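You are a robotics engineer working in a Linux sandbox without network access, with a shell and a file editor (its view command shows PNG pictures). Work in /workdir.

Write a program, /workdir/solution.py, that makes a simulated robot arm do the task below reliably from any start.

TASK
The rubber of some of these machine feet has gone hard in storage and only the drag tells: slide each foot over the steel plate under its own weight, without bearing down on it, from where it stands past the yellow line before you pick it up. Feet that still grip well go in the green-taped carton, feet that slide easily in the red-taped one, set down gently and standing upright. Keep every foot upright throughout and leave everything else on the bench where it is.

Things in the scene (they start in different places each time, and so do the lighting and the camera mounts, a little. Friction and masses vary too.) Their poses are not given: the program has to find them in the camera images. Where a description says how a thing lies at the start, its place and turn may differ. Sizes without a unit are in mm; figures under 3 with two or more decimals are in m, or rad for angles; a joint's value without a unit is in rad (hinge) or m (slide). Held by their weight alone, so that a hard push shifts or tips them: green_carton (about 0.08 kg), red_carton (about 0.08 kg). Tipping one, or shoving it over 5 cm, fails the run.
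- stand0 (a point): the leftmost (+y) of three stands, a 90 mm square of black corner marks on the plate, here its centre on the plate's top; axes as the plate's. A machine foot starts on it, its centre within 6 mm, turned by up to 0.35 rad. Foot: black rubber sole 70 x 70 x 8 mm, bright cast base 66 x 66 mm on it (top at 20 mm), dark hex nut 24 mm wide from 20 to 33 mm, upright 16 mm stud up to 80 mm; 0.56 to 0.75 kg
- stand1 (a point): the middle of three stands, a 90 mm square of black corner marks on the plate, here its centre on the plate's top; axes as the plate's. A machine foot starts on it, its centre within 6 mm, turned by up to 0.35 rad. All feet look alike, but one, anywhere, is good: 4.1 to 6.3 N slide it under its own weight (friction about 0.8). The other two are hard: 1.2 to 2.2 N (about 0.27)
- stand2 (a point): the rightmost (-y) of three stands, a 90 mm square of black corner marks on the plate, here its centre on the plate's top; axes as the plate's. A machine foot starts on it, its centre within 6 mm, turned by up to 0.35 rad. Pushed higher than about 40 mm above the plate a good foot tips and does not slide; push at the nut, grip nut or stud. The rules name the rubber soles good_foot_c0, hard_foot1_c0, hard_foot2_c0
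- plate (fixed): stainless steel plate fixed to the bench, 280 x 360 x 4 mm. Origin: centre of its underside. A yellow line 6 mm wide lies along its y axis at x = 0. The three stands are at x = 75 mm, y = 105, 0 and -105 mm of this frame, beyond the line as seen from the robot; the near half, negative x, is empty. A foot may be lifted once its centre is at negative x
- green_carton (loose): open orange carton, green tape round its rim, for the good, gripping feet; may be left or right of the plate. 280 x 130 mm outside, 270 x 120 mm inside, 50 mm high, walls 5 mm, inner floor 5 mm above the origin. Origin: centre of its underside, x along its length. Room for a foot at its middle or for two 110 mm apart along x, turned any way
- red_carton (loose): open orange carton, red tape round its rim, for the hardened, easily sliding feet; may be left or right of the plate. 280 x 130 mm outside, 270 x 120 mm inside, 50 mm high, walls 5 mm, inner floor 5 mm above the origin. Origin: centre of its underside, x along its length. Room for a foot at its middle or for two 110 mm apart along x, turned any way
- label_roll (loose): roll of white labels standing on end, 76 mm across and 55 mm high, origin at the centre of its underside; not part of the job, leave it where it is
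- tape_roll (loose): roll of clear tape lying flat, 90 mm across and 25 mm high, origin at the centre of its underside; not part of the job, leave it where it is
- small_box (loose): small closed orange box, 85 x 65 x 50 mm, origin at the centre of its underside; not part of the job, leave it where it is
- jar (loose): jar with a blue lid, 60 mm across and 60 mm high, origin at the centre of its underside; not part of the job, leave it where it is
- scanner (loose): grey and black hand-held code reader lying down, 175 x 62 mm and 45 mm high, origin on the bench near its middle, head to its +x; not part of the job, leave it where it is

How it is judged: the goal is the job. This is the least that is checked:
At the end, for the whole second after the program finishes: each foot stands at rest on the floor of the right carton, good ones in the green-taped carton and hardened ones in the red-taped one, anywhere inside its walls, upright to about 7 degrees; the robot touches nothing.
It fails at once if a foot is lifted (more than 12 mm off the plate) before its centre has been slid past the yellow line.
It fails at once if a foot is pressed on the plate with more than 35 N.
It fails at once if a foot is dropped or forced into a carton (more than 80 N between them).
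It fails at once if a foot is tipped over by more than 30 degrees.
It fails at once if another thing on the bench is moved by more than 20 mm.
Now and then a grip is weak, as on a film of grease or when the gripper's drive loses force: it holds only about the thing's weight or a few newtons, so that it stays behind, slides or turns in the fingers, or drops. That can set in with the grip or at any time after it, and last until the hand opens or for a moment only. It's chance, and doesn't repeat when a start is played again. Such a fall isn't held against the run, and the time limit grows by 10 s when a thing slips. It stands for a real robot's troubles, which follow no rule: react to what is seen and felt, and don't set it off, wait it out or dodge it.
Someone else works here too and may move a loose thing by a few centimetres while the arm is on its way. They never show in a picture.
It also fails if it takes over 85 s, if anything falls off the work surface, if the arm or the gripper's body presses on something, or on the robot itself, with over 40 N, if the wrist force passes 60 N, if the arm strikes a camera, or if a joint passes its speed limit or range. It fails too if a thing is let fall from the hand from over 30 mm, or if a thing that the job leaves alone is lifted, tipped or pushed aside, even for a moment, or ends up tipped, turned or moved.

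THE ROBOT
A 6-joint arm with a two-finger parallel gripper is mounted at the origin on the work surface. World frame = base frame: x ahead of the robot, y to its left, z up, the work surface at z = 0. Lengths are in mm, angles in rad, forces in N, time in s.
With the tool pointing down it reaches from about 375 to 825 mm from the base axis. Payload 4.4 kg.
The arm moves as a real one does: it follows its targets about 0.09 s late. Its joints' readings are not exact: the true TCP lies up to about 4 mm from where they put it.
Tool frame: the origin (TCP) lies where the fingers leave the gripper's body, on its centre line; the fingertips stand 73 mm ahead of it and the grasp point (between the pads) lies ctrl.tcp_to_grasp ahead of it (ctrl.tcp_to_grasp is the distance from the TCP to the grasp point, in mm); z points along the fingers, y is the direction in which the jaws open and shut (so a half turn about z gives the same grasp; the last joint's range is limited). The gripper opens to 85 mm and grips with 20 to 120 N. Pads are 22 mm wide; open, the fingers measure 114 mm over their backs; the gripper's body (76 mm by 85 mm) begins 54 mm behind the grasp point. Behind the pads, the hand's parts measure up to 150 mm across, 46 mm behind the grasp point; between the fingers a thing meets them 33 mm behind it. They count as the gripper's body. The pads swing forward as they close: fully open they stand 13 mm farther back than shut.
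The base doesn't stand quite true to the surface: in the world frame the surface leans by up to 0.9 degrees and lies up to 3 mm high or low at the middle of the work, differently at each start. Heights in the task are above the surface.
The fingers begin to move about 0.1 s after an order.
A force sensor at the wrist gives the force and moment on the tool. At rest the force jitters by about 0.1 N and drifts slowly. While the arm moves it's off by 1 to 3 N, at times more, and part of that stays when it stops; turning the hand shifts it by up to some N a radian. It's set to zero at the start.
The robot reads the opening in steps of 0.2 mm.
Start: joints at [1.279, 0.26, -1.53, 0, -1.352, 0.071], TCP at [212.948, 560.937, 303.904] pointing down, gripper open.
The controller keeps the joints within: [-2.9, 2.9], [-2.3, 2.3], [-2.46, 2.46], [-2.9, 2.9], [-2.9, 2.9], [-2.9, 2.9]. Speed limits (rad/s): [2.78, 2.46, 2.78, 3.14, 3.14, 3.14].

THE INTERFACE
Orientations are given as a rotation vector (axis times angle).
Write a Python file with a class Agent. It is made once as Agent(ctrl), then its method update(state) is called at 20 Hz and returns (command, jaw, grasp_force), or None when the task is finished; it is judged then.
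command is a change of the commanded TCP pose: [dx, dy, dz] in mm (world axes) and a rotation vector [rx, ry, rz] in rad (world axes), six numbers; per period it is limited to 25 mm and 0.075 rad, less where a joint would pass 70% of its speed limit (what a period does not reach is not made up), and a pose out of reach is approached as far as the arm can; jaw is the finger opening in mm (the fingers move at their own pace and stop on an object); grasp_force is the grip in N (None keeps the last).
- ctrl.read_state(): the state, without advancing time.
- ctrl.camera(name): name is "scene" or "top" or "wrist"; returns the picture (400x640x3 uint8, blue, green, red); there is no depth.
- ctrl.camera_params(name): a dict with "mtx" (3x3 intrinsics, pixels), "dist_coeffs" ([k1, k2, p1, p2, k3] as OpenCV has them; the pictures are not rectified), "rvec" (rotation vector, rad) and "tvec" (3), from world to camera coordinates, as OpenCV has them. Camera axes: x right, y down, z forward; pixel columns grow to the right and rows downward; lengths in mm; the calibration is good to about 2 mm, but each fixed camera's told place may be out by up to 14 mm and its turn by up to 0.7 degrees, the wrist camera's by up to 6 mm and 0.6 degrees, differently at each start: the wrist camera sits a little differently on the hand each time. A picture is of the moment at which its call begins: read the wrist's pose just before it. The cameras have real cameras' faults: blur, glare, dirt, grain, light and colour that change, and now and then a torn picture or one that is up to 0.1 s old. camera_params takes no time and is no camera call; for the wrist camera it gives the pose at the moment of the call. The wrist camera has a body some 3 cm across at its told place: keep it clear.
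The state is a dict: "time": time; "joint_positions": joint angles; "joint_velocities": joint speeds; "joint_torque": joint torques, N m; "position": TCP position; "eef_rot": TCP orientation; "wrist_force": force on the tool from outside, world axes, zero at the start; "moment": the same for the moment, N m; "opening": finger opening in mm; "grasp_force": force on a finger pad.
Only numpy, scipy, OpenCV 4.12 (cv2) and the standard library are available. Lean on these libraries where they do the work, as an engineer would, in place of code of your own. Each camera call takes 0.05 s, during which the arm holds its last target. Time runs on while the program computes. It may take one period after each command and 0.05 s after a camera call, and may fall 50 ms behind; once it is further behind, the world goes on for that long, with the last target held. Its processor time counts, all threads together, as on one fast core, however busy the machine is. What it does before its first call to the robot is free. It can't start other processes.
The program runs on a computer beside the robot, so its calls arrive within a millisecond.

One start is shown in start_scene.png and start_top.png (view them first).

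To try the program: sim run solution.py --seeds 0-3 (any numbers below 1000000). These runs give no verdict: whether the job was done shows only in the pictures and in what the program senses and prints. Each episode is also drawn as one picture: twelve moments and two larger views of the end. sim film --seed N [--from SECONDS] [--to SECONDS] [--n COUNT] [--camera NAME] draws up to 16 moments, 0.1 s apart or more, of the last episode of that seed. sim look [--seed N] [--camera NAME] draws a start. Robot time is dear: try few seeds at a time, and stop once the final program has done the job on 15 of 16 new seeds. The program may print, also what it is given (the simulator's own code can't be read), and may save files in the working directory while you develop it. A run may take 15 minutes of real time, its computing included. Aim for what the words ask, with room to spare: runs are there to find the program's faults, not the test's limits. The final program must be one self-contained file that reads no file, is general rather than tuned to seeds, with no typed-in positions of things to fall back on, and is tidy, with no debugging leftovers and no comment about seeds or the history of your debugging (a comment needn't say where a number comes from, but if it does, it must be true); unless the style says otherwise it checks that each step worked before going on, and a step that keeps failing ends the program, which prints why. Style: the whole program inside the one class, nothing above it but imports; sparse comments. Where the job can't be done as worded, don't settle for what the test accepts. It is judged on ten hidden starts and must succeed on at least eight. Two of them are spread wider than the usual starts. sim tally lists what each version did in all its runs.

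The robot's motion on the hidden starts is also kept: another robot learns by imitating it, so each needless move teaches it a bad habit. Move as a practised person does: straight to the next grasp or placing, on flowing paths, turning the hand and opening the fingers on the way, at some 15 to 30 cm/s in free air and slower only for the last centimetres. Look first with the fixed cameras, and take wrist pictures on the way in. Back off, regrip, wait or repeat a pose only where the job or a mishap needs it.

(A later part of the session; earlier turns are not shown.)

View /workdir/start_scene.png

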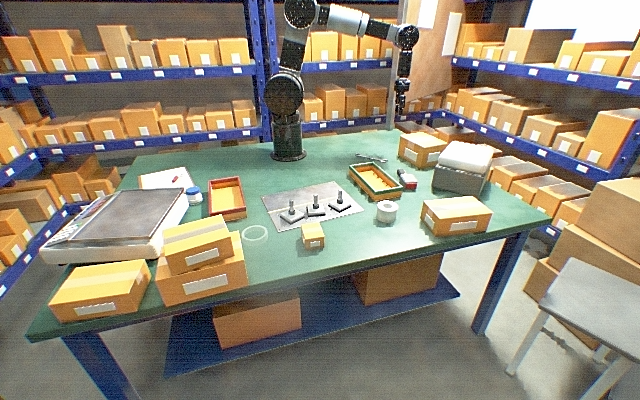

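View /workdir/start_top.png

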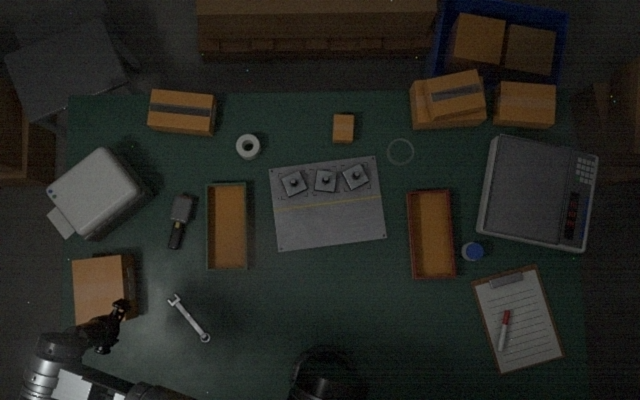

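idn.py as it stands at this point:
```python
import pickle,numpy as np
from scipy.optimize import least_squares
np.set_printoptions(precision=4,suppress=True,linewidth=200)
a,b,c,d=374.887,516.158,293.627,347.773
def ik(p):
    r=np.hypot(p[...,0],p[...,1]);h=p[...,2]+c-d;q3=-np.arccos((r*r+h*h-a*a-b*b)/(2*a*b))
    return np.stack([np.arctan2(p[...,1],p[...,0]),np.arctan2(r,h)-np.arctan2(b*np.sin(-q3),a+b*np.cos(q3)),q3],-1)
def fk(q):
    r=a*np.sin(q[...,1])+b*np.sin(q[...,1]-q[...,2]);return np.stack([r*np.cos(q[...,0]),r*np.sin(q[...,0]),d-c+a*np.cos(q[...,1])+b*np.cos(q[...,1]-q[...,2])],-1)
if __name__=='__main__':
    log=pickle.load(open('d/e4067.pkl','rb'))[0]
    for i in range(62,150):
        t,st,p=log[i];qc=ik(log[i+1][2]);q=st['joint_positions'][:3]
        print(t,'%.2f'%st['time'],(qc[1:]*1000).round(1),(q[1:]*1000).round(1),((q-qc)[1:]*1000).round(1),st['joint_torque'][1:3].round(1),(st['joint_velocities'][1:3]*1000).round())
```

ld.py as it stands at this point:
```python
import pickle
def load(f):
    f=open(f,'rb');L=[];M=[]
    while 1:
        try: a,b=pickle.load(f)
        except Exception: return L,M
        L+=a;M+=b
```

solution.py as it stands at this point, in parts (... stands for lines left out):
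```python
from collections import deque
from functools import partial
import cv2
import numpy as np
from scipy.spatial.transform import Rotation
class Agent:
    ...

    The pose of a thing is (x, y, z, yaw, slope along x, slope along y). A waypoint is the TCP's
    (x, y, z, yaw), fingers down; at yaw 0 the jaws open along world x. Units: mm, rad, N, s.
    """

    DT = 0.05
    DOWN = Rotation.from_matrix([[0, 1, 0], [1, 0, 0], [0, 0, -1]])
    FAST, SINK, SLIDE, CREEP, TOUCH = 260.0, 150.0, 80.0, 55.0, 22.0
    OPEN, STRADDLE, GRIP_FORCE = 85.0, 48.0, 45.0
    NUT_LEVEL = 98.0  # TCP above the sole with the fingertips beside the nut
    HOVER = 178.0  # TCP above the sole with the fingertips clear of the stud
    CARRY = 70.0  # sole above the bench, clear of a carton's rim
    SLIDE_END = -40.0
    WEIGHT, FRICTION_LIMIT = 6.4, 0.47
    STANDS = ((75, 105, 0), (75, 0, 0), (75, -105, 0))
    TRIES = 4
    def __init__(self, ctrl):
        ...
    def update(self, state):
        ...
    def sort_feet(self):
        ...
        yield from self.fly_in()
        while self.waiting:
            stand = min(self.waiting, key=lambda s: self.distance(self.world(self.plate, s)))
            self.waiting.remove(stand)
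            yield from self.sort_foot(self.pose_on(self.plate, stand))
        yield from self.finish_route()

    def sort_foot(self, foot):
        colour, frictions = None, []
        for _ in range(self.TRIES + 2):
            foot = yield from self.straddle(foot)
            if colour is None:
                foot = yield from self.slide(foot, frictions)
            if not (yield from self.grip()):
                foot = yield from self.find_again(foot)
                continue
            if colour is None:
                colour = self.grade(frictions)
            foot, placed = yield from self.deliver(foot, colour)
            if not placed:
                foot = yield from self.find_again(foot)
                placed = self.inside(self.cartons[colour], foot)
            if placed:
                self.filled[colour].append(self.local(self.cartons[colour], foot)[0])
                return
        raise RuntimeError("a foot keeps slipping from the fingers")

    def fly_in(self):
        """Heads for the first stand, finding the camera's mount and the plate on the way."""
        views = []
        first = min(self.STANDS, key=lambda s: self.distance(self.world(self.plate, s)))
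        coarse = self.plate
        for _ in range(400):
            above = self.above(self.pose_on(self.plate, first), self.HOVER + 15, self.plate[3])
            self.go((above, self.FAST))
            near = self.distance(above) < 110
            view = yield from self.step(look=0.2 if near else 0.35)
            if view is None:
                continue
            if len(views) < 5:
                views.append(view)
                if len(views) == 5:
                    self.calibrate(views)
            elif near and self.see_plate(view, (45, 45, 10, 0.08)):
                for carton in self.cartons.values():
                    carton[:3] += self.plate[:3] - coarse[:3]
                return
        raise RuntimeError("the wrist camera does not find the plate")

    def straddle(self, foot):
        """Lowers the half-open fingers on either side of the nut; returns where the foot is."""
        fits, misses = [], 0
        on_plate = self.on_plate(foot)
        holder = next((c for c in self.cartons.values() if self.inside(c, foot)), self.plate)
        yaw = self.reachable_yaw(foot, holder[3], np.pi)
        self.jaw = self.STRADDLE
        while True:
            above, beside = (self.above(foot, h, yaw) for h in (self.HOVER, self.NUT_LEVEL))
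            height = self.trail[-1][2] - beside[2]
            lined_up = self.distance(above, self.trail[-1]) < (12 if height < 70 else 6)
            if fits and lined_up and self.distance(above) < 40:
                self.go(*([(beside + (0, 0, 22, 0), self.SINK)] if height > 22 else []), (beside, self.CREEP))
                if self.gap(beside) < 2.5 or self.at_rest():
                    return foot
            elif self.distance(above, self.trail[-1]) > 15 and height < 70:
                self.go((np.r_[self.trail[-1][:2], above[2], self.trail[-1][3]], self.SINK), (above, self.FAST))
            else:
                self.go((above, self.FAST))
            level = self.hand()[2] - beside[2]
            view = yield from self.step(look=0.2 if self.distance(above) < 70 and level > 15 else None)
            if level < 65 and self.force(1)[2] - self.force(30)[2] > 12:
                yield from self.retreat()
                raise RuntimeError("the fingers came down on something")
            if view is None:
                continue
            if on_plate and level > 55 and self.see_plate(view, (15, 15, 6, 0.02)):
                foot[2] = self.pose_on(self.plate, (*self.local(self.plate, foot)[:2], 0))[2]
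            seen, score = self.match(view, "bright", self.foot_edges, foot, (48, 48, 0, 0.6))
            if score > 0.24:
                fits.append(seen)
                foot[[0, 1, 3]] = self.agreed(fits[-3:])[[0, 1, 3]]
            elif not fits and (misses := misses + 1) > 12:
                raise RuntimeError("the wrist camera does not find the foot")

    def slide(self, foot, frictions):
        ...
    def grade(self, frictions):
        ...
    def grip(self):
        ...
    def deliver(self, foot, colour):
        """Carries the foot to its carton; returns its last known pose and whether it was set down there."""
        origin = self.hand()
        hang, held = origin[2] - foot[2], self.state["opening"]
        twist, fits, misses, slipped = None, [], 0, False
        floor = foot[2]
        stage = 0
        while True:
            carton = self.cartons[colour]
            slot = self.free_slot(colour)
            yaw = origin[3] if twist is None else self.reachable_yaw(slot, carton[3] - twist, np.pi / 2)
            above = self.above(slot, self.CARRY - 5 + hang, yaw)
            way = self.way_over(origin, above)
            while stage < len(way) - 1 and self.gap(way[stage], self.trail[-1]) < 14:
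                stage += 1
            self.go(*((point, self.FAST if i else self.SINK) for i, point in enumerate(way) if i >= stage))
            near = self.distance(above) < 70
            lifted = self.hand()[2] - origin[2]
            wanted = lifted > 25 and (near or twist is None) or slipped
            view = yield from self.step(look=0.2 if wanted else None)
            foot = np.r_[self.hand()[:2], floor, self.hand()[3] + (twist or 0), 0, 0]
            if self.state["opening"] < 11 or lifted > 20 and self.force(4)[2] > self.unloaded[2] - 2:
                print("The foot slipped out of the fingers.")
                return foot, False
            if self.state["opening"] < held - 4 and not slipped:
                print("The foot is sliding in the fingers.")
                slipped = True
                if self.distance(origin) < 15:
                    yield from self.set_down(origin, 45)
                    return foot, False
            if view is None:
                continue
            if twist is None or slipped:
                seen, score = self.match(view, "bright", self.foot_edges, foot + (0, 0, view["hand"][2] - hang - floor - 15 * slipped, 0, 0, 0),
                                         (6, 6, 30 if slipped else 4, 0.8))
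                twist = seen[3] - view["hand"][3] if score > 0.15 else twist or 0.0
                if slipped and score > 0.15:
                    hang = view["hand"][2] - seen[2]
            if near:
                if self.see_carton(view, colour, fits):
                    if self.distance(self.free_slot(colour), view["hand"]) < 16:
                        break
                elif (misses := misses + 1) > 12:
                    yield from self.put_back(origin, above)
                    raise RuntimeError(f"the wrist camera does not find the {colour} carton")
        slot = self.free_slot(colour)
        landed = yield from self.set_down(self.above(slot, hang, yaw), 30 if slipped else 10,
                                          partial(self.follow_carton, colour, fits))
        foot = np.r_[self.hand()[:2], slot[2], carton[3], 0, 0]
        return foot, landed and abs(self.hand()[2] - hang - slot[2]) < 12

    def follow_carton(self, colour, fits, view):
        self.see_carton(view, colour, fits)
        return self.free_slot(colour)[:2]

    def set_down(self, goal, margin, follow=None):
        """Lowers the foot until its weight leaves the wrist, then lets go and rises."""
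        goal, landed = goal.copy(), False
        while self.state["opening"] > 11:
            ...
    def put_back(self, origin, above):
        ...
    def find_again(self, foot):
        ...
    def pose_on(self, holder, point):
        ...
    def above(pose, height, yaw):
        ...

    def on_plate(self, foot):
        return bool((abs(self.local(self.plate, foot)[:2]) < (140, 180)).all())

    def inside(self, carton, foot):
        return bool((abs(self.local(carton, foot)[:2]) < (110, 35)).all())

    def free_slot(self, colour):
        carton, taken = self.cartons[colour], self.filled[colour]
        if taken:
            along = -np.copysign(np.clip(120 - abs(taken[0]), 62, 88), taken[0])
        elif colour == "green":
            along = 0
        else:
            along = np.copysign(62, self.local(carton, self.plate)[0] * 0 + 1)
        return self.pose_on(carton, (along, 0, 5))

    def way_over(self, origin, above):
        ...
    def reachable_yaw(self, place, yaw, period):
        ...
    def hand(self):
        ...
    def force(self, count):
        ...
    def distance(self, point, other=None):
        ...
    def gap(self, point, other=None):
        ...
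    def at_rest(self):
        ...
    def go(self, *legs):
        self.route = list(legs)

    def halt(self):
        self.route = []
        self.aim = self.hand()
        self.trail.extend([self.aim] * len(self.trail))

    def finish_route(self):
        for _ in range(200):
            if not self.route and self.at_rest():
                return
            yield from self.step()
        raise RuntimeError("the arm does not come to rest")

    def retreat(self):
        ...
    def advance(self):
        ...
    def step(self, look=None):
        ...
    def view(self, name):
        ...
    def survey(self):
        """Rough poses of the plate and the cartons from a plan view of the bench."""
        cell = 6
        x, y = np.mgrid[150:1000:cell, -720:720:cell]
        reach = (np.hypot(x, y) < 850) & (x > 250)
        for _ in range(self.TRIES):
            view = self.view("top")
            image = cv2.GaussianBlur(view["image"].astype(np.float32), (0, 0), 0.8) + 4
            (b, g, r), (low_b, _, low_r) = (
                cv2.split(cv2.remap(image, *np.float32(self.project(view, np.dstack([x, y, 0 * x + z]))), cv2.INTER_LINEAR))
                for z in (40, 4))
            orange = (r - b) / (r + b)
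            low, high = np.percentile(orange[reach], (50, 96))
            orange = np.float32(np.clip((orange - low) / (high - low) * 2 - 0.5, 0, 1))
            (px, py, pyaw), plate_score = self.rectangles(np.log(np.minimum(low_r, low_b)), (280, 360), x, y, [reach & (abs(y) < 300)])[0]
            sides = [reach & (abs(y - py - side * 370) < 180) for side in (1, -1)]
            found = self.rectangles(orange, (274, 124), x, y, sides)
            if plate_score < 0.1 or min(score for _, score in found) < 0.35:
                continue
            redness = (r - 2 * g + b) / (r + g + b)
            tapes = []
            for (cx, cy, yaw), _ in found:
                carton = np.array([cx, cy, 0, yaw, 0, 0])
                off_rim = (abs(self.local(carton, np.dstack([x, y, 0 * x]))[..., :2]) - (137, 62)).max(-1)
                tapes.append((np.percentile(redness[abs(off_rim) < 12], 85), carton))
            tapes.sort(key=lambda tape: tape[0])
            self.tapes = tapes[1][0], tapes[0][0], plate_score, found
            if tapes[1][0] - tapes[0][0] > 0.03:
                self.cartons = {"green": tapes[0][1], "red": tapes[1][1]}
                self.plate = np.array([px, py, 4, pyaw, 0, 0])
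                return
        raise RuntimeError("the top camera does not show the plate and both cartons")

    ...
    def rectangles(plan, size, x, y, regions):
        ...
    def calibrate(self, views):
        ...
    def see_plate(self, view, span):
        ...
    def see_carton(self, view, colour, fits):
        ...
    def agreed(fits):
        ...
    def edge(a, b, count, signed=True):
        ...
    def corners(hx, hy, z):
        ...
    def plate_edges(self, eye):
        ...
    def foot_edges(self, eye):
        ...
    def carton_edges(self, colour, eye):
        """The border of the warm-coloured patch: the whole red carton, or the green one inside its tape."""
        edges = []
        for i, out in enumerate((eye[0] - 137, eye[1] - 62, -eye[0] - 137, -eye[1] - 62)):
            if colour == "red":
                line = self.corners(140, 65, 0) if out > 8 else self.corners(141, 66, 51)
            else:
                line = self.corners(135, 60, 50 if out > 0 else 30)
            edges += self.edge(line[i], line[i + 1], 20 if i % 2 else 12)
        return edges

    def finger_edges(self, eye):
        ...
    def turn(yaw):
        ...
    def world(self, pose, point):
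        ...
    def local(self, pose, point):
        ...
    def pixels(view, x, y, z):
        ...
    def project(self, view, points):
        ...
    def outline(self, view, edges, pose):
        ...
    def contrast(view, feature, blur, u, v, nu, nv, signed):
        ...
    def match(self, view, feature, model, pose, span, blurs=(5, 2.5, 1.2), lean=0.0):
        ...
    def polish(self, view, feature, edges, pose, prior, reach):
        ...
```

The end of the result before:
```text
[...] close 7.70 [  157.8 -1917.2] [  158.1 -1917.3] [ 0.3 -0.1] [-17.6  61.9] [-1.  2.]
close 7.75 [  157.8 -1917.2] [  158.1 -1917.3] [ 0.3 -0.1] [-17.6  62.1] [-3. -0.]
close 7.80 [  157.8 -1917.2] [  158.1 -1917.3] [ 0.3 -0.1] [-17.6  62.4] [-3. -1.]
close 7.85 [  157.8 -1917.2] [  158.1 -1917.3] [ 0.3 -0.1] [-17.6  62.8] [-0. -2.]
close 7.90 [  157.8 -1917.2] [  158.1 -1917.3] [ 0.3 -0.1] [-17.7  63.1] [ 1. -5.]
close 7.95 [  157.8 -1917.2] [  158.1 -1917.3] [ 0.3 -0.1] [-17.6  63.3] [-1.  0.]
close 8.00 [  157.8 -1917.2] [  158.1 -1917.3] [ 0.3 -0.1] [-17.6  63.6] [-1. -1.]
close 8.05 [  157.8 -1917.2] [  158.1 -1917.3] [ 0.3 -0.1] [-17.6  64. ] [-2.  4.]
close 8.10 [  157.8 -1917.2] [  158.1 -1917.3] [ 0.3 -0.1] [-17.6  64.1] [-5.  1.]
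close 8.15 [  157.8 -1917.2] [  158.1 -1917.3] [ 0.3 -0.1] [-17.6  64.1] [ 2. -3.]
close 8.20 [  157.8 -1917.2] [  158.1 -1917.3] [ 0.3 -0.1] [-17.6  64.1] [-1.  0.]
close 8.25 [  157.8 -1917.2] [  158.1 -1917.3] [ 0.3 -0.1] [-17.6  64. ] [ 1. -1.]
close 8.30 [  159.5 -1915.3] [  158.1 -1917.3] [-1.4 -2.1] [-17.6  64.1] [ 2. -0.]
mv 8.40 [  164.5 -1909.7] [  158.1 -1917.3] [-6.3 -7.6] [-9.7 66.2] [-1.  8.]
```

```bash
cd /workdir; which gcc cc; cat > idn2.py <<'E'
from idn import *
class Arm:
    # batch model, columns j2,j3
    def __init__(s,X,q):
        s.X=X=np.atleast_2d(X);n=len(X);s.q=np.tile(q,(n,1));s.v=0*s.q;s.I=0*s.q;s.f=s.q.copy();s.prev=s.q.copy();s.buf=[s.q.copy()]*6
    def run(s,qc,dt=.005):
        X=s.X;Kp,Ki,Kd,Fc,B=X[:,0:2]*1e3,X[:,2:4]*1e4,X[:,4:6]*1e2,X[:,6:8]*10,X[:,8:10]*10;m1,m2,m3,tau,ff=X[:,10:15].T
        for k in range(10):
            tgt=s.prev+(qc-s.prev)*(k+1)/10;s.buf=s.buf[1:]+[tgt];df=(s.buf[0]-s.f)/(tau[:,None]*.01);s.f=s.f+df*dt
            e=s.f-s.q;s.I+=Ki*e*dt;T=Kp*e+s.I+Kd*(ff[:,None]*df-s.v)-B*s.v
            c=np.cos(s.q[:,1]);A=10*m1+2*m3*c*10;D=10*m2;O=-(D+10*m3*c)*.5;det=A*D-O*O
            v=s.v+dt*np.c_[D*T[:,0]-O*T[:,1],A*T[:,1]-O*T[:,0]]/det[:,None];F=0*v
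            for it in range(2):
                for j,w in ((0,D/det),(1,A/det)):
                    n=np.clip(F[:,j]-v[:,j]/w/dt,-Fc[:,j],Fc[:,j]);dF=n-F[:,j];F[:,j]=n;v[:,j]+=dF*w*dt;v[:,1-j]+=-dF*O/det*dt
            s.v=v;s.q=s.q+v*dt
        s.prev=qc+0*s.q;return s.q
if __name__=='__main__':
    log=pickle.load(open('d/e4067.pkl','rb'))[0][:215]
    T=np.array([round(l[1]['time']/.05) for l in log]);Q=np.array([l[1]['joint_positions'][1:3] for l in log]);off=Q[0]-ik(log[0][1]['position'])[1:]
    C=np.array([ik(l[2])[1:] for l in log]);Q=np.array([ik(l[1]['position'])[1:] for l in log])
    def sim(X):
        A=Arm(X,Q[0]);o=[A.q]
        for i in range(1,len(T)):
            for k in range(T[i]-T[i-1]-1): A.run(C[i-1])
            o.append(A.run(C[i]))
        return ((np.array(o)-Q[:,None])*1000).transpose(1,0,2).reshape(len(A.q),-1)
    x=np.array([5,4,2.9,2.9,5,3,3.5,2.8,3,2,3,1.2,.2,6,1.])
    def jac(x):
        r=sim(np.vstack([x,x+np.diag(x*.01+.001)]));return ((r[1:]-r[0])/(x*.01+.001)[:,None]).T
    o=least_squares(lambda x:sim(x)[0],x,jac,bounds=(0,30),max_nfev=40,x_scale=x);print(o.x,o.fun.std());np.save('arm.npy',o.x)
E
time python3 idn2.py
```

```text
[24.64    0.9856  3.5269  0.1517 14.292   0.4998 10.4426  0.4872 11.5616  0.4303 13.1359  0.8281  0.0025  7.0464  1.1076] 4.4917663779586015
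which: no gcc in (/usr/local/sbin:/usr/local/bin:/usr/sbin:/usr/bin:/sbin:/bin)
which: no cc in (/usr/local/sbin:/usr/local/bin:/usr/sbin:/usr/bin:/sbin:/bin)

real	0m14.019s
user	0m14.328s
sys	0m0.099s
```

```bash
cd /workdir; python3 - <<'E'
s=open('idn2.py').read()
s=s.replace("A=10*m1+2*m3*c*10;D=10*m2;O=-(D+10*m3*c)*.5","D=10*m2;k_=m3*10*np.sqrt(m1*m2)*c;A=10*m1+D+2*k_;O=-(D+k_)")
a=s.index("    x=np.array([5")
s=s[:a]+'''    from scipy.optimize import differential_evolution as de
    B=[(4.9,5),(1,8),(.5,6),(.5,6),(.5,10),(.3,8),(1.5,6),(1,5),(0,10),(0,10),(.3,6),(.2,4),(0,.9),(1,10),(0,1.2)]
    np.seterr(all='ignore')
    o=de(lambda X:np.nan_to_num(np.sqrt((sim(X.T)**2).mean(1)),nan=1e9),B,vectorized=True,updating='deferred',popsize=12,maxiter=250,polish=False,seed=1,tol=1e-4);print(o.x,o.fun);np.save('arm.npy',o.x)
'''
open('idn2.py','w').write(s)
E
time python3 idn2.py
```

```text
[4.9993 1.7083 4.2838 0.5671 3.1387 0.8033 1.8505 1.0024 9.6996 0.0738 0.3002 0.8424 0.8886 6.8505 0.5264] 5.029638448801635

real	0m58.503s
user	0m57.890s
sys	0m0.310s
```

```bash
cd /workdir; cat > idn3.py <<'E'
from idn2 import *
log=pickle.load(open('d/e4067.pkl','rb'))[0][:215]
T=np.array([round(l[1]['time']/.05) for l in log])
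C=np.array([ik(l[2])[1:] for l in log]);Q=np.array([ik(l[1]['position'])[1:] for l in log])
A=Arm(np.load('arm.npy'),Q[0])
for i in range(1,100):
    for k in range(T[i]-T[i-1]-1): A.run(C[i-1])
    q=A.run(C[i])[0]
    if i%2==0:print(T[i],log[i][0],((Q[i]-C[i])*1e3).round(1),((q-C[i])*1e3).round(1))
E
python3 idn3.py
```

```text
6 in [3.7 5.1] [3.7 5.1]
8 in [12.6 18.4] [11.9 17. ]
11 in [11.3 15.8] [12.1 18.8]
13 in [17.6 25.4] [18.3 27.4]
15 in [21.4 31.1] [21.7 31.5]
18 in [15.5 26. ] [18.5 25.6]
20 in [22.4 35.6] [21.1 31.6]
23 in [ 9.  16.7] [12.4 18.3]
25 in [14.1 27. ] [14.8 23. ]
27 in [12.3 25.8] [11.8 21.5]
30 in [ 0.9 12.1] [ 4.1 10.1]
32 in [-1.3 12.7] [-0.5  8. ]
35 in [-9.1  1.8] [-7.5 -2.2]
37 in [-17.5  -0.2] [-17.3  -8.8]
39 in [-28.8 -12.8] [-22.1 -19.5]
42 in [-34.7 -29.5] [-18.2 -26.9]
44 in [-41.8 -36.2] [-25.  -28.7]
47 in [-31.3 -27.9] [-19.6 -16.7]
49 in [-41.5 -40.9] [-26.4 -26.1]
51 in [-43.9 -42.8] [-27.  -30.1]
54 in [-32.9 -34.4] [-18.8 -22.6]
56 in [-35.7 -38.5] [-20.  -22.5]
59 in [-19.7 -20.4] [-9.2 -9.1]
61 in [-16.5 -17.6] [-7.8 -9.3]
63 in [-6.6 -5.6] [-1.8 -3.8]
66 in [2.1 3.1] [2.3 2.2]
68 in [2.2 3. ] [1.9 2.7]
70 in [1.8 2.6] [1.4 2.7]
72 in [0.6 1.1] [0.9 2.7]
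76 dn [-4.2  5. ] [-4.1  7. ]
78 dn [-12.1  18.1] [-13.4  17. ]
80 dn [-10.7  34.1] [-18.2  25. ]
82 dn [-12.6  22.2] [-15.8  18.7]
84 dn [-10.3   1.4] [-6.5  2.6]
86 dn [ -2.6 -12.4] [  4.2 -10.2]
88 dn [  0.2 -12.7] [  5.7 -10.6]
90 dn [  0.1 -10.7] [ 4.7 -7.4]
92 dn [-0.8 -7.2] [ 1.6 -3.9]
94 dn [-1.7 -4.1] [-0.6 -0.8]
96 dn [-2.1 -2.7] [-1.3 -0.1]
98 dn [-2.2 -2.5] [-1.8 -0.1]
100 dn [-2.1 -2.5] [-2.2 -0.1]
103 drag [ 8.4 11.4] [ 8.  13.6]
105 drag [26.9 38.6] [23.4 33.9]
107 drag [26.5 37.2] [24.5 33.7]
109 drag [17.6 25.4] [21.5 27.7]
111 drag [13.6 23.2] [18.5 25.1]
113 drag [14.8 26.4] [16.6 25.4]
115 drag [16.8 25.9] [16.4 25. ]
```

```bash
cd /workdir; sed -i "s/;Q=np.array(\[ik(l\[1\]\['position'\])\[1:\] for l in log\])/+off/" idn2.py; time python3 idn2.py
```

```text
[4.9789 2.3814 1.1908 1.9618 3.1833 0.3009 1.9716 2.3949 0.6155 9.7884 3.7809 0.2064 0.8957 7.4647 0.8831] 4.463246964289835

real	0m52.515s
user	0m51.785s
sys	0m0.277s
```

```bash
cd /workdir; sed -i "s/^C=.*/Q=np.array([l[1]['joint_positions'][1:3] for l in log]);C=np.array([ik(l[2])[1:] for l in log]);print(Q[0]-C[0],Q[100]-C[100]);C+=Q[0]-C[0]/; s/range(1,100)/range(1,160)/; s/i%2==0/i%3==0/" idn3.py; python3 idn3.py; grep -n "C=np" idn2.py
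```

```text
[0.0011 0.002 ] [0.0175 0.022 ]
7 in [ 7.8 11.1] [ 8.1 11.2]
11 in [12.3 16.9] [16.4 18. ]
14 in [19.5 28.3] [23.7 29.4]
18 in [14.1 24.2] [16.4 26.7]
21 in [19.9 31.8] [23.3 31.6]
25 in [11.  23.4] [14.7 24.7]
29 in [-0.3  8.2] [ 4.3 10.1]
32 in [-5.5  7.8] [-0.4  8.7]
36 in [-18.3  -5. ] [-12.6  -3. ]
39 in [-35.4 -20.4] [-28.1 -18.5]
43 in [-38.7 -34.3] [-25.4 -25.3]
47 in [-31.8 -29.1] [-18.1 -17. ]
50 in [-43.  -42.8] [-29.6 -28.6]
54 in [-31.7 -33.6] [-18.4 -21.7]
57 in [-33.3 -35.6] [-20.2 -21.3]
61 in [-17.8 -19.7] [ -7.5 -10.3]
65 in [-1.9 -1.5] [1.4 1.5]
68 in [-0.7 -0.9] [1.6 1.9]
71 in [-0.7 -0.9] [1.6 1.9]
76 dn [-5.1  3.4] [-2.8  6.2]
79 dn [-20.1  17.6] [-18.7  20.5]
82 dn [-19.8  12.5] [-20.7  12.1]
85 dn [-1.3 -0.8] [-1.8  1.3]
88 dn [ 7.7 -3.4] [ 8.3 -2. ]
91 dn [ 4.4 -3.4] [ 5.9 -2. ]
94 dn [-0.8 -3.4] [ 2.6 -2. ]
97 dn [-2.5 -3.4] [ 1.6 -2. ]
100 dn [-2.5 -3.4] [ 1.6 -2. ]
104 drag [16.8 23.4] [20.2 25.3]
107 drag [22.5 31.5] [25.9 33.2]
110 drag [12. 19.] [16.3 25.1]
113 drag [ 9.8 19.5] [14.8 23. ]
116 drag [14.9 20.4] [19.1 22.6]
119 drag [17.6 19. ] [20.  22.5]
122 drag [16.3 18.7] [18.7 22.2]
125 drag [15.2 18.6] [18.7 21.9]
128 w [-9.3 -7.1] [-6.  -3.3]
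131 w [-8.9 -7.5] [-7.2 -4.2]
134 w [-3.7 -7.4] [-4.4 -4.2]
137 w [-0.9 -4.3] [-2.2 -4.2]
140 w [-0.8 -2.2] [-1.7 -4.2]
143 w [-0.8 -2.1] [-1.4 -1.7]
147 close [-0.8 -2.1] [-0.6  0.1]
150 close [-0.8 -2.1] [-0.4  0.1]
153 close [-0.8 -2.1] [-0.3  0.1]
156 close [-0.8 -2.1] [-0.2  0.1]
159 close [-0.8 -2.1] [-0.1  0.1]
162 close [-0.8 -2.1] [-0.1  0.1]
165 close [-0.8 -2.1] [-0.1  0.1]
169 mv [-7.4 -8.7] [-6.3 -7.2]
172 mv [-27.3 -26.9] [-26.  -26.5]
175 mv [-35.2 -36.2] [-35.1 -38.8]
178 mv [-33.6 -40.9] [-33.3 -43.9]
21:    C=np.array([ik(l[2])[1:] for l in log])+off
```

```bash
cd /workdir; sed -i "s/\[0\]\[:215\]/[0][58:215]/; s/;off=Q\[0\]-ik(log\[0\]\[1\]\['position'\])\[1:\]/;off=0/" idn2.py; time python3 idn2.py
```

```text
[4.9407 2.2969 1.7132 1.9867 4.2659 0.3002 1.5546 2.2133 1.571  9.8923 4.0189 0.2084 0.8977 6.5705 0.8475] 1.1165020665577998

real	0m40.614s
user	0m39.328s
sys	0m0.133s
```

```bash
cd /workdir; cat > tr.py <<'E'
from idn2 import *
np.set_printoptions(precision=1,suppress=True,linewidth=250)
X=np.load('arm.npy')
def run(route,r0=600,W=9):
    w=np.hanning(W+2)[1:-1];w/=w.sum();p=np.array([r0,0,180.]);tr=[p]*W;A=Arm(X,ik(p)[1:]);out=[];route=[(np.array([r0+x,0,z+2.]),v) for x,z,v in route]
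    for i in range(90):
        left=.05
        while route:
            g,v=route[0];n=np.linalg.norm(g-p)/v
            if n>left: p=p+(g-p)*left/n;break
            p=g;left-=n;route.pop(0)
        tr=tr[1:]+[p];aim=w@np.array(tr);q=A.run(ik(aim)[1:])[0];o=fk(np.r_[0,q]);out.append((o[0]-r0,o[2]-2))
    out=np.array(out);k=np.argmax(out[:,1]<125)
    print('x',out[k:k+56:2,0]);print('z',out[k:k+56:2,1])
run([(0,120,150),(0,98,55),(0,97.9,.2),(-115,98,80)])
run([(0,120,150),(0,98,55),(-115,103,80)])
run([(6,120,150),(6,104,55),(-12,98,40),(-115,103,80)])
run([(8,116,150),(-12,98,40),(-115,103,70)])
run([(8,116,150),(8,100,55),(-12,98,30),(-115,103,70)])
run([(8,116,150),(8,100,55),(-12,98,30),(-115,103,70)],r0=500)
run([(8,116,150),(8,100,55),(-12,98,30),(-115,103,70)],r0=720)
E
python3 tr.py
```

```text
x [  -0.1    0.1    0.2    0.1   -0.    -0.1   -0.1   -0.    -0.2   -1.9   -6.3  -13.5  -22.   -30.6  -38.8  -46.7  -54.6  -62.6  -70.6  -78.6  -86.6  -94.6 -102.5 -109.6 -114.3 -115.9 -115.9 -115.9]
z [123.4 112.1 106.4 103.7 101.3  99.   97.8  97.6  97.3  95.4  93.7  94.3  96.7  98.9  99.6  98.9  98.   97.5  97.6  97.8  98.   98.1  98.   98.2  98.7  98.9  98.9  98.9]
x [  -0.1    0.1    0.2   -0.2   -2.    -6.4  -13.5  -21.9  -30.4  -38.7  -46.7  -54.6  -62.5  -70.5  -78.5  -86.6  -94.5 -102.4 -109.5 -114.2 -115.9 -115.9 -115.9 -115.9 -115.8 -115.8 -115.7 -115.7]
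z [123.4 112.1 106.4 103.5 100.4  95.7  93.7  95.9  99.4 101.4 101.5 100.8 100.4 100.6 101.2 101.8 102.2 102.5 103.  103.7 104.  104.  103.9 103.6 103.  102.5 102.2 102.1]
x [   5.3    6.1    6.2    5.2    2.9   -0.7   -4.7   -9.   -14.2  -20.9  -28.8  -37.1  -45.2  -53.3  -61.2  -69.2  -77.2  -85.1  -93.1 -101.1 -108.4 -113.7 -115.8 -116.  -115.9 -115.9 -115.8 -115.8]
z [123.4 111.5 106.  103.9 100.9  98.8  98.5  98.9  98.6  98.1  98.3  99.3 100.3 100.7 100.8 100.8 101.  101.4 101.9 102.3 102.9 103.6 104.  104.  104.  103.6 103.  102.4]
x [   6.5    6.2    4.3    1.2   -2.1   -5.4   -8.6  -12.4  -17.5  -24.1  -31.3  -38.6  -45.7  -52.6  -59.6  -66.5  -73.5  -80.5  -87.5  -94.5 -101.5 -108.1 -113.1 -115.5 -115.8 -115.8 -115.8 -115.8]
z [123.2 110.9 106.2 104.9 104.9 104.2 102.1  99.2  97.   97.   98.5 100.1 100.8 100.7 100.4 100.5 100.8 101.3 101.7 102.  102.4 102.8 103.4 103.9 103.9 103.9 103.8 103.5]
x [   7.     7.9    8.3    7.7    6.2    3.6    0.5   -2.7   -5.8   -9.   -12.9  -18.3  -24.9  -32.2  -39.4  -46.5  -53.4  -60.4  -67.3  -74.3  -81.3  -88.3  -95.3 -102.3 -108.8 -113.6 -115.7 -115.8]
z [123.1 110.  103.3 100.9  98.7  96.7  96.8  98.1  99.1  99.   98.2  97.5  97.7  98.9 100.  100.5 100.5 100.4 100.5 100.9 101.3 101.7 102.1 102.4 102.8 103.4 103.9 103.9]
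x [   7.     8.1    8.3    7.6    6.     3.6    0.6   -2.7   -5.8   -9.   -12.9  -18.2  -24.9  -32.3  -39.5  -46.5  -53.4  -60.3  -67.3  -74.3  -81.3  -88.3  -95.3 -102.3 -108.9 -113.8 -115.8 -115.9]
z [123.5 111.3 104.5 101.3  99.2  97.2  96.9  97.8  98.6  98.7  98.2  97.8  98.   98.8  99.7 100.2 100.3 100.4 100.6 100.9 101.3 101.7 102.  102.4 102.7 103.2 103.6 103.7]
x [   7.3    8.1    8.3    8.     6.3    3.6    0.5   -2.6   -5.8   -9.   -13.   -18.4  -24.9  -32.1  -39.3  -46.5  -53.5  -60.4  -67.4  -74.3  -81.3  -88.3  -95.3 -102.3 -108.8 -113.5 -115.6 -115.9]
z [123.6 108.7 101.3  99.6  97.7  96.6  97.4  99.1  99.9  99.4  97.9  96.8  97.2  98.8 100.5 101.2 100.9 100.4 100.3 100.7 101.2 101.8 102.2 102.5 102.9 103.8 104.3 104.2]
```

```bash
cd /workdir; python3 -c "
from ld import *
L,M=load('d/r13064.pkl')
for t,st,*_ in L:
    if 4.1<st['time']<5.85: print('%.2f'%st['time'],st['wrist_force'].round(2),st['moment'].round(3),round(st['grasp_force']*2,2))
"
```

```text
4.15 [1.02 0.24 0.16] [-0.002 -0.039 -0.008] 0.0
4.20 [ 0.66  0.18 -0.28] [ 0.006 -0.03  -0.01 ] 0.0
4.25 [ 0.61  0.07 -0.54] [ 0.008 -0.02   0.001] 0.0
4.30 [ 0.81  0.79 -1.58] [ 0.016 -0.079 -0.008] 0.79
4.35 [ 2.65  0.73 -2.24] [ 0.044 -0.336  0.003] 2.02
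4.40 [ 2.81  0.85 -2.35] [ 0.045 -0.423 -0.002] 2.66
4.45 [ 2.39  0.51 -1.91] [ 0.034 -0.353 -0.003] 2.16
4.50 [ 2.94  0.95 -1.72] [ 0.048 -0.388 -0.005] 2.32
4.55 [ 3.55  0.95 -1.81] [ 0.048 -0.412 -0.004] 2.39
4.60 [ 3.37  0.59 -1.85] [ 0.054 -0.41   0.002] 2.4
4.65 [ 3.95  0.38 -0.84] [ 0.068 -0.549  0.   ] 3.0
4.70 [6.69 0.63 4.47] [ 1.290e-01 -1.284e+00  1.000e-03] 6.15
4.75 [10.    1.56 10.3 ] [ 0.202 -2.015 -0.004] 9.2
4.80 [ 9.92  1.57 11.2 ] [ 2.130e-01 -2.082e+00  2.000e-03] 9.56
4.85 [8.62 1.36 8.58] [ 0.178 -1.715 -0.006] 7.93
4.90 [ 9.23  1.49 10.08] [ 1.980e-01 -1.969e+00 -1.000e-03] 9.07
4.95 [8.82 0.9  9.02] [ 0.191 -1.887 -0.   ] 8.71
5.00 [7.85 0.94 8.17] [ 0.176 -1.694  0.004] 7.91
5.05 [7.26 1.27 7.08] [ 0.169 -1.594  0.005] 7.45
5.10 [7.78 1.65 6.75] [ 0.166 -1.565 -0.005] 7.34
5.15 [7.76 1.12 7.12] [ 0.155 -1.569  0.006] 7.32
5.20 [7.53 1.38 6.86] [ 0.151 -1.555 -0.006] 7.28
5.25 [7.47 1.6  5.92] [ 0.158 -1.543 -0.003] 7.24
5.30 [7.36 0.9  6.71] [ 0.159 -1.536  0.004] 7.2
5.35 [7.38 0.62 6.54] [ 0.156 -1.522 -0.005] 7.16
5.40 [7.19 0.83 6.04] [ 0.155 -1.49  -0.003] 7.01
5.45 [6.97 1.05 5.38] [ 0.145 -1.394  0.002] 6.61
5.50 [5.98 0.79 4.35] [ 0.131 -1.211 -0.002] 5.85
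5.55 [5.34 0.91 2.75] [ 0.109 -0.964 -0.007] 4.81
5.60 [3.57 1.25 0.52] [ 0.086 -0.713  0.007] 3.77
5.65 [ 3.08  0.82 -0.9 ] [ 0.068 -0.54   0.005] 3.03
5.70 [8.73 1.24 8.34] [ 1.760e-01 -1.788e+00 -1.000e-03] 8.18
5.75 [10.16  1.75  9.09] [ 0.22  -1.971  0.007] 9.11
5.80 [9.54 1.55 9.5 ] [ 0.217 -1.847  0.014] 8.71
```

```bash
cd /workdir; python3 - <<'E'
s=open('solution.py').read()
def between(a,b,new):
    global s
    i=s.index(a);j=s.index(b,i);s=s[:i]+new+s[j:]
between('    FAST, SINK','    STANDS','''    FAST, SINK, SLIDE, CREEP, EASE, TOUCH = 270.0, 160.0, 75.0, 55.0, 35.0, 10.0
    OPEN, STRADDLE, GRIP_FORCE = 85.0, 50.0, 25.0
    # Heights of the TCP over a foot's sole: fingertips beside the nut, beside the stud, clear of the stud
    NUT_LEVEL, STUD_LEVEL, HOVER = 96.0, 110.0, 172.0
    CARRY = 70.0  # height of a carried sole over the bench, clear of a carton's rim
    SLIDE_END = -35.0  # plate x of the foot's centre
    PAD_LEAD = 12.0  # how far the hand runs ahead of the foot that its far finger pulls
    WEIGHT, FRICTION_LIMIT = 6.4, 0.38
''')
between('    def sort_foot(','    def fly_in','''    def sort_foot(self, foot):
        colour, friction = None, None
        for _ in range(self.TRIES + 2):
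            if friction is None or colour is None and self.local(self.plate, foot)[0] > -15:
                foot = yield from self.straddle(foot, self.NUT_LEVEL + 7, 6)
                foot, friction = yield from self.slide(foot)
            else:
                foot = yield from self.straddle(foot, self.STUD_LEVEL + 3, 0)
            hang = yield from self.grip(foot)
            if hang is None or friction is None:
                foot = yield from self.find_again(foot)
                continue
            colour = colour or self.grade(friction)
            foot, placed = yield from self.deliver(foot, hang, colour)
            if not placed:
                foot = yield from self.find_again(foot)
                placed = self.inside(self.cartons[colour], foot)
            if placed:
                self.filled[colour].append(self.local(self.cartons[colour], foot)[0])
                return
        raise RuntimeError("a foot keeps slipping from the fingers")

''')
between('    def straddle(','    def follow_carton','''    def straddle(self, foot, level, beyond):
        """Lowers the half-open fingers on either side of the stud; returns where the foot is."""
        fits, misses = [], 0
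        holder = next((c for c in self.cartons.values() if self.inside(c, foot)), self.plate)
        yaw = self.reachable_yaw(foot, holder[3], np.pi)
        offset = np.r_[beyond * self.turn(self.plate[3])[:, 0], 0]
        self.jaw = self.STRADDLE
        for _ in range(300):
            above, beside = (self.above(foot, height, yaw) + offset for height in (self.HOVER, level))
            lead = self.trail[-1]
            low, astray = lead[2] < above[2] - 15, self.distance(above, lead)
            if len(fits) > 1 and astray < 12 and self.distance(above) < 25:
                self.go((beside + (0, 0, 14, 0), self.SINK), (beside, self.CREEP), skip_above=True)
                if self.gap(beside, lead) < 0.5:
                    return foot
            elif low and astray > 12:
                self.go((np.r_[lead[:2], above[2], lead[3]], self.SINK))
            else:
                self.go((above, self.FAST))
            view = yield from self.step(look=0.2 if self.distance(above) < 80 and lead[2] > beside[2] + 12 else None)
            if self.force(1)[2] - self.force(30)[2] > 12:
                yield from self.retreat()
                raise RuntimeError("the fingers came down on something")
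            if view is None:
                continue
            if self.on_plate(foot) and not low and self.see_plate(view, (15, 15, 6, 0.02)):
                foot[2] = self.ground(foot)
            seen, score = self.match(view, "bright", self.foot_edges, foot, (48, 48, 0, 0.6))
            if score > 0.24:
                fits.append(seen)
                foot[[0, 1, 3]] = self.agreed(fits[-3:])[[0, 1, 3]]
            elif (misses := misses + 1) > 15:
                break
        raise RuntimeError("the wrist camera does not find the foot")

    def slide(self, foot):
        """Pulls the loose foot along with the far finger; returns where it ends and its drag over its load.

        The hand climbs a little on the way: a pad that sinks at all bears down on the foot by friction.
        """
        x, y, _ = self.local(self.plate, foot)
        stop, yaw = max(min(self.SLIDE_END, x - 50), -100), self.trail[-1][3]
        meet = self.above(self.pose_on(self.plate, (x - self.PAD_LEAD, y, 0)), self.NUT_LEVEL, yaw)
        end = self.above(self.pose_on(self.plate, (stop - self.PAD_LEAD, y, 0)), self.NUT_LEVEL + 6, yaw)
        self.go((meet, self.EASE), (end, self.SLIDE))
        unloaded, frictions, relief = [self.force(3)], [], 0.0
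        while self.route:
            yield from self.step()
            # Only one pad is loaded, and the gripper reports the mean of the two.
            drag = 2 * self.state["grasp_force"]
            if drag < 0.2 and not frictions:
                unloaded.append(self.force(1))
            self.unloaded = np.median(unloaded[-12:], 0)
            force = self.force(1) - self.unloaded
            if np.linalg.norm(force) > 25:
                yield from self.retreat()
                raise RuntimeError("the foot is jammed on the plate")
            if force[2] > 1.2 and relief < 3:
                relief += 0.6
                self.trail[-1] = self.trail[-1] + (0, 0, 0.6, 0)
                end[2] += 0.6
            if drag > 0.2 and x - self.local(self.plate, self.hand())[0] > self.PAD_LEAD + 6:
                frictions.append(drag / max(self.WEIGHT + force[2], 3))
        foot = np.r_[self.world(self.plate, (stop, y, 0)), foot[3:]]
        return foot, np.median(frictions) if len(frictions) > 4 else None

    def grade(self, friction):
        colour = "green" if friction > self.FRICTION_LIMIT else "red"
        print(f"Friction {friction:.2f}: to the {colour} carton.")
        if len(self.filled[colour]) >= (1 if colour == "green" else 2):
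            print("Warning: that is one more of this kind than expected.")
        return colour

    def grip(self, foot):
        """Closes on the stud while rising; returns how far the sole hangs below the TCP, or None."""
        centred = self.above(foot, self.STUD_LEVEL, self.trail[-1][3])
        if self.trail[-1][2] > centred[2]:
            yield from self.finish_route()
        self.go((centred, self.CREEP), (centred + (0, 0, 22, 0), self.EASE * 0.8), skip_below=True)
        hang, rising = None, False
        for _ in range(60):
            before = self.hand()[2]
            yield from self.step()
            height, opening = self.hand()[2] - foot[2], self.state["opening"]
            rising |= self.hand()[2] - before > 0.4
            if rising and height > self.STUD_LEVEL - 5 and self.distance(centred) < 8:
                self.jaw = 0.0
            if opening < 10:
                break
            if opening < 30 and self.state["grasp_force"] > 8:
                return (self.hand()[2] + before) / 2 - foot[2]
        print("The fingers did not get hold of the stud.")
        return None

    def deliver(self, foot, hang, colour):
        """Carries the foot to its carton; returns its last known pose and whether it was set down there."""
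        origin = self.above(foot, hang, self.trail[-1][3])
        twist, fits, misses, slipped, stage = None, [], 0, False, 0
        for _ in range(400):
            carton, slot = self.cartons[colour], self.free_slot(colour)
            yaw = origin[3] if twist is None else self.reachable_yaw(slot, carton[3] - twist, np.pi / 2)
            above = self.above(slot, self.CARRY - 5 + hang, yaw)
            way = self.way_over(origin, above)
            while stage < len(way) - 1 and self.distance(way[stage], self.trail[-1]) < 14 \\
                    and self.trail[-1][2] > way[stage][2] - 9:
                stage += 1
            self.go(*((point, self.FAST if i else self.SINK) for i, point in enumerate(way) if i >= stage))
            near, lifted = self.distance(above) < 70, self.hand()[2] - origin[2]
            view = yield from self.step(look=(0.2 if near else 0.3) if lifted > 12 else None)
            foot = np.r_[self.hand()[:2], foot[2], self.hand()[3] + (twist or 0), 0, 0]
            if self.state["opening"] < 10 or lifted > 5 and self.force(3)[2] > self.unloaded[2] - 2.5:
                print("The foot slipped out of the fingers.")
                return foot, False
            if view is None:
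                continue
            guess = np.r_[view["hand"][:2], view["hand"][2] - hang - 14, foot[3:]]
            seen, score = self.match(view, "bright", self.foot_edges, guess, (5, 5, 20, 0.8 if twist is None else 0.1))
            if score > 0.2:
                twist = seen[3] - view["hand"][3]
                if view["hand"][2] - seen[2] > hang + 7:
                    print("The foot is sliding in the fingers.")
                    hang, slipped = view["hand"][2] - seen[2], True
            if slipped and self.distance(origin, self.trail[-1]) < 60 and not near:
                yield from self.set_down(self.above(np.r_[origin[:2], foot[2]], hang, self.trail[-1][3]), 12)
                return np.r_[self.hand()[:2], foot[2:]], False
            if near and self.see_carton(view, colour, fits):
                if self.distance(self.free_slot(colour), view["hand"]) < 20:
                    slot = self.free_slot(colour)
                    landed = yield from self.set_down(self.above(slot, hang, yaw), 12 if slipped else 4,
                                                      partial(self.follow_carton, colour, fits))
                    return np.r_[self.hand()[:2], slot[2:]], landed
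            elif near and (misses := misses + 1) > 12:
                break
        self.go(*((point, self.SINK) for point in way[-2::-1]))
        yield from self.finish_route()
        yield from self.set_down(origin, 8)
        yield from self.retreat()
        raise RuntimeError(f"the wrist camera does not find the {colour} carton")

''')
between('    def follow_carton','    # Places','''    def follow_carton(self, colour, fits, view):
        self.see_carton(view, colour, fits)
        return self.free_slot(colour)[:3]

    def set_down(self, goal, margin, follow=None):
        """Lowers the foot until its weight leaves the wrist, then lets go; returns whether it landed where expected."""
        goal, landed = goal.copy(), False
        last = follow and self.free_slot_height(follow)
        for _ in range(200):
            slow, height, lead = goal + (0, 0, margin, 0), self.hand()[2] - goal[2], self.trail[-1]
            if self.distance(goal, lead) > 10:
                self.go((np.r_[goal[:2], lead[2], goal[3]], self.FAST))
            else:
                self.go((slow + (0, 0, 16, 0), self.SINK), (slow, self.CREEP), (goal - (0, 0, 12, 0), self.TOUCH),
                        skip_above=True)
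            view = yield from self.step(look=0.2 if follow and height > 40 else None)
            if view is not None:
                goal[:3] = follow(view)
            carried = np.median([force[2] for force in list(self.forces)[-10:-1]])
            if self.state["opening"] < 10 or height < -11:
                break
            if self.force(1)[2] - carried > (2.5 if height < margin + 4 else 7):
                landed = abs(height) < 12
                break
        self.halt(0.5)
        self.jaw = self.STRADDLE
        for _ in range(20):
            yield from self.step()
            if self.state["opening"] > 22:
                break
        else:
            raise RuntimeError("the fingers do not open")
        if landed and follow:
            self.go((self.trail[-1] + (0, 0, self.HOVER - self.STUD_LEVEL, 0), self.FAST * 0.75))
            while self.route:
                yield from self.step()
        return landed

    def find_again(self, foot):
        """Opens the hand, rises over the spot where the foot was lost and looks for it."""
        self.jaw = self.OPEN
        look = self.above(foot, self.HOVER + 25, self.trail[-1][3])
        if self.hand()[2] < look[2] - 40:
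            self.halt()
            look[:2] = self.hand()[:2]
        self.go((look, self.FAST))
        yield from self.finish_route()
        self.unloaded = self.force(4)
        for _ in range(self.TRIES):
            while (view := (yield from self.step(look=0.1))) is None:
                pass
            foot[2] = self.ground(foot)
            guesses = [self.match(view, "bright", self.foot_edges, foot + (0, 0, 0, turn, 0, 0), (70, 70, 0, 0.8))
                       for turn in (0, np.pi / 2)]
            seen, score = max(guesses, key=lambda guess: guess[1])
            if score > 0.24:
                seen[2] = self.ground(seen)
                return seen
        raise RuntimeError("a lost foot is not standing where it fell")

''')
s=s.replace('''        last = follow and self.free_slot_height(follow)
''','')
s=s.replace('''    def follow_carton(self, colour, fits, view):
        self.see_carton(view, colour, fits)
        return self.free_slot(colour)[:3]''','''    def follow_carton(self, colour, fits, hang, view):
        self.see_carton(view, colour, fits)
        return self.free_slot(colour)[:3] + (0, 0, hang)''').replace("partial(self.follow_carton, colour, fits)","partial(self.follow_carton, colour, fits, hang)")
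s=s.replace('''    def free_slot(self''','''    def ground(self, foot):
        """Height of whatever the foot stands on."""
        for carton in self.cartons.values():
            if self.inside(carton, foot):
                return carton[2] + 5
        spot = self.local(self.plate, foot)[:2].clip(-180, 180)
        return self.world(self.plate, (*spot, 0 if self.on_plate(foot) else -4))[2]

    def free_slot(self''')
s=s.replace("along = np.copysign(62, self.local(carton, self.plate)[0] * 0 + 1)","along = 62")
between('    def go(','    def finish_route','''    def go(self, *legs, skip_above=False, skip_below=False):
        """Sets the route as (waypoint, speed) legs, leaving out heights that are already passed."""
        z = self.trail[-1][2]
        self.route = [(point, speed) for point, speed in legs[:-1]
                      if not (skip_above and point[2] >= z or skip_below and point[2] <= z)] + [legs[-1]]

    def halt(self, rise=0.0):
        self.route = []
        self.aim = self.hand() + (0, 0, rise, 0)
        self.trail.extend([self.aim] * len(self.trail))

''')
s=s.replace("            self.tapes = tapes[1][0], tapes[0][0], plate_score, found\n","")
s=s.replace("50 if out > 0 else 30","50 if out > 0 else 32")
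open('solution.py','w').write(s)
E
sed -i "s/o%.1f g%.0f/o%.1f g%.1f/" an.py; cat solution.py dbg.txt > dev.py; sim run dev.py --seeds 1-2
```

```text
seed 1: ran (71.3 s, 0.05 s of it while the program computed)
  peaks (forces smoothed over 0.04 s; joint_speed as a share of its limit): {'wrist_N': 26.62, 'joint_speed': 0.4}
  printed:
    d/r13322.pkl
    Friction 0.52: to the green carton.
    The foot is sliding in the fingers.
    Friction 0.15: to the red carton.
    The foot is sliding in the fingers.
    The foot is sliding in the fingers.
    The foot is sliding in the fingers.
    Friction 0.13: to the red carton.
    The foot is sliding in the fingers.
    The foot is sliding in the fingers.
    The foot is sliding in the fingers.
    The foot is sliding in the fingers.
    The foot is sliding in the fingers.
    The foot is sliding in the fingers.
    Stopped: a foot keeps slipping from the fingers.
    mount [2.3 3.8 0.4]
seed 2: ran (36.35 s)
  peaks (forces smoothed over 0.04 s; joint_speed as a share of its limit): {'wrist_N': 50.28, 'joint_speed': 0.34}; upsets: ['red_carton was moved 19 mm at 1.4 s']
  printed:
    d/r13323.pkl
    Friction 0.43: to the green carton.
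    The foot is sliding in the fingers.
    Friction 0.14: to the red carton.
    The foot is sliding in the fingers.
    Friction 0.13: to the red carton.
    Done: all three feet are sorted.
    mount [ 5.  -0.9 -1.7]
seed 1 drawn, picture: /workdir/pics/film_9_1.png
seed 2 drawn, picture: /workdir/pics/film_9_2.png
2 run
```

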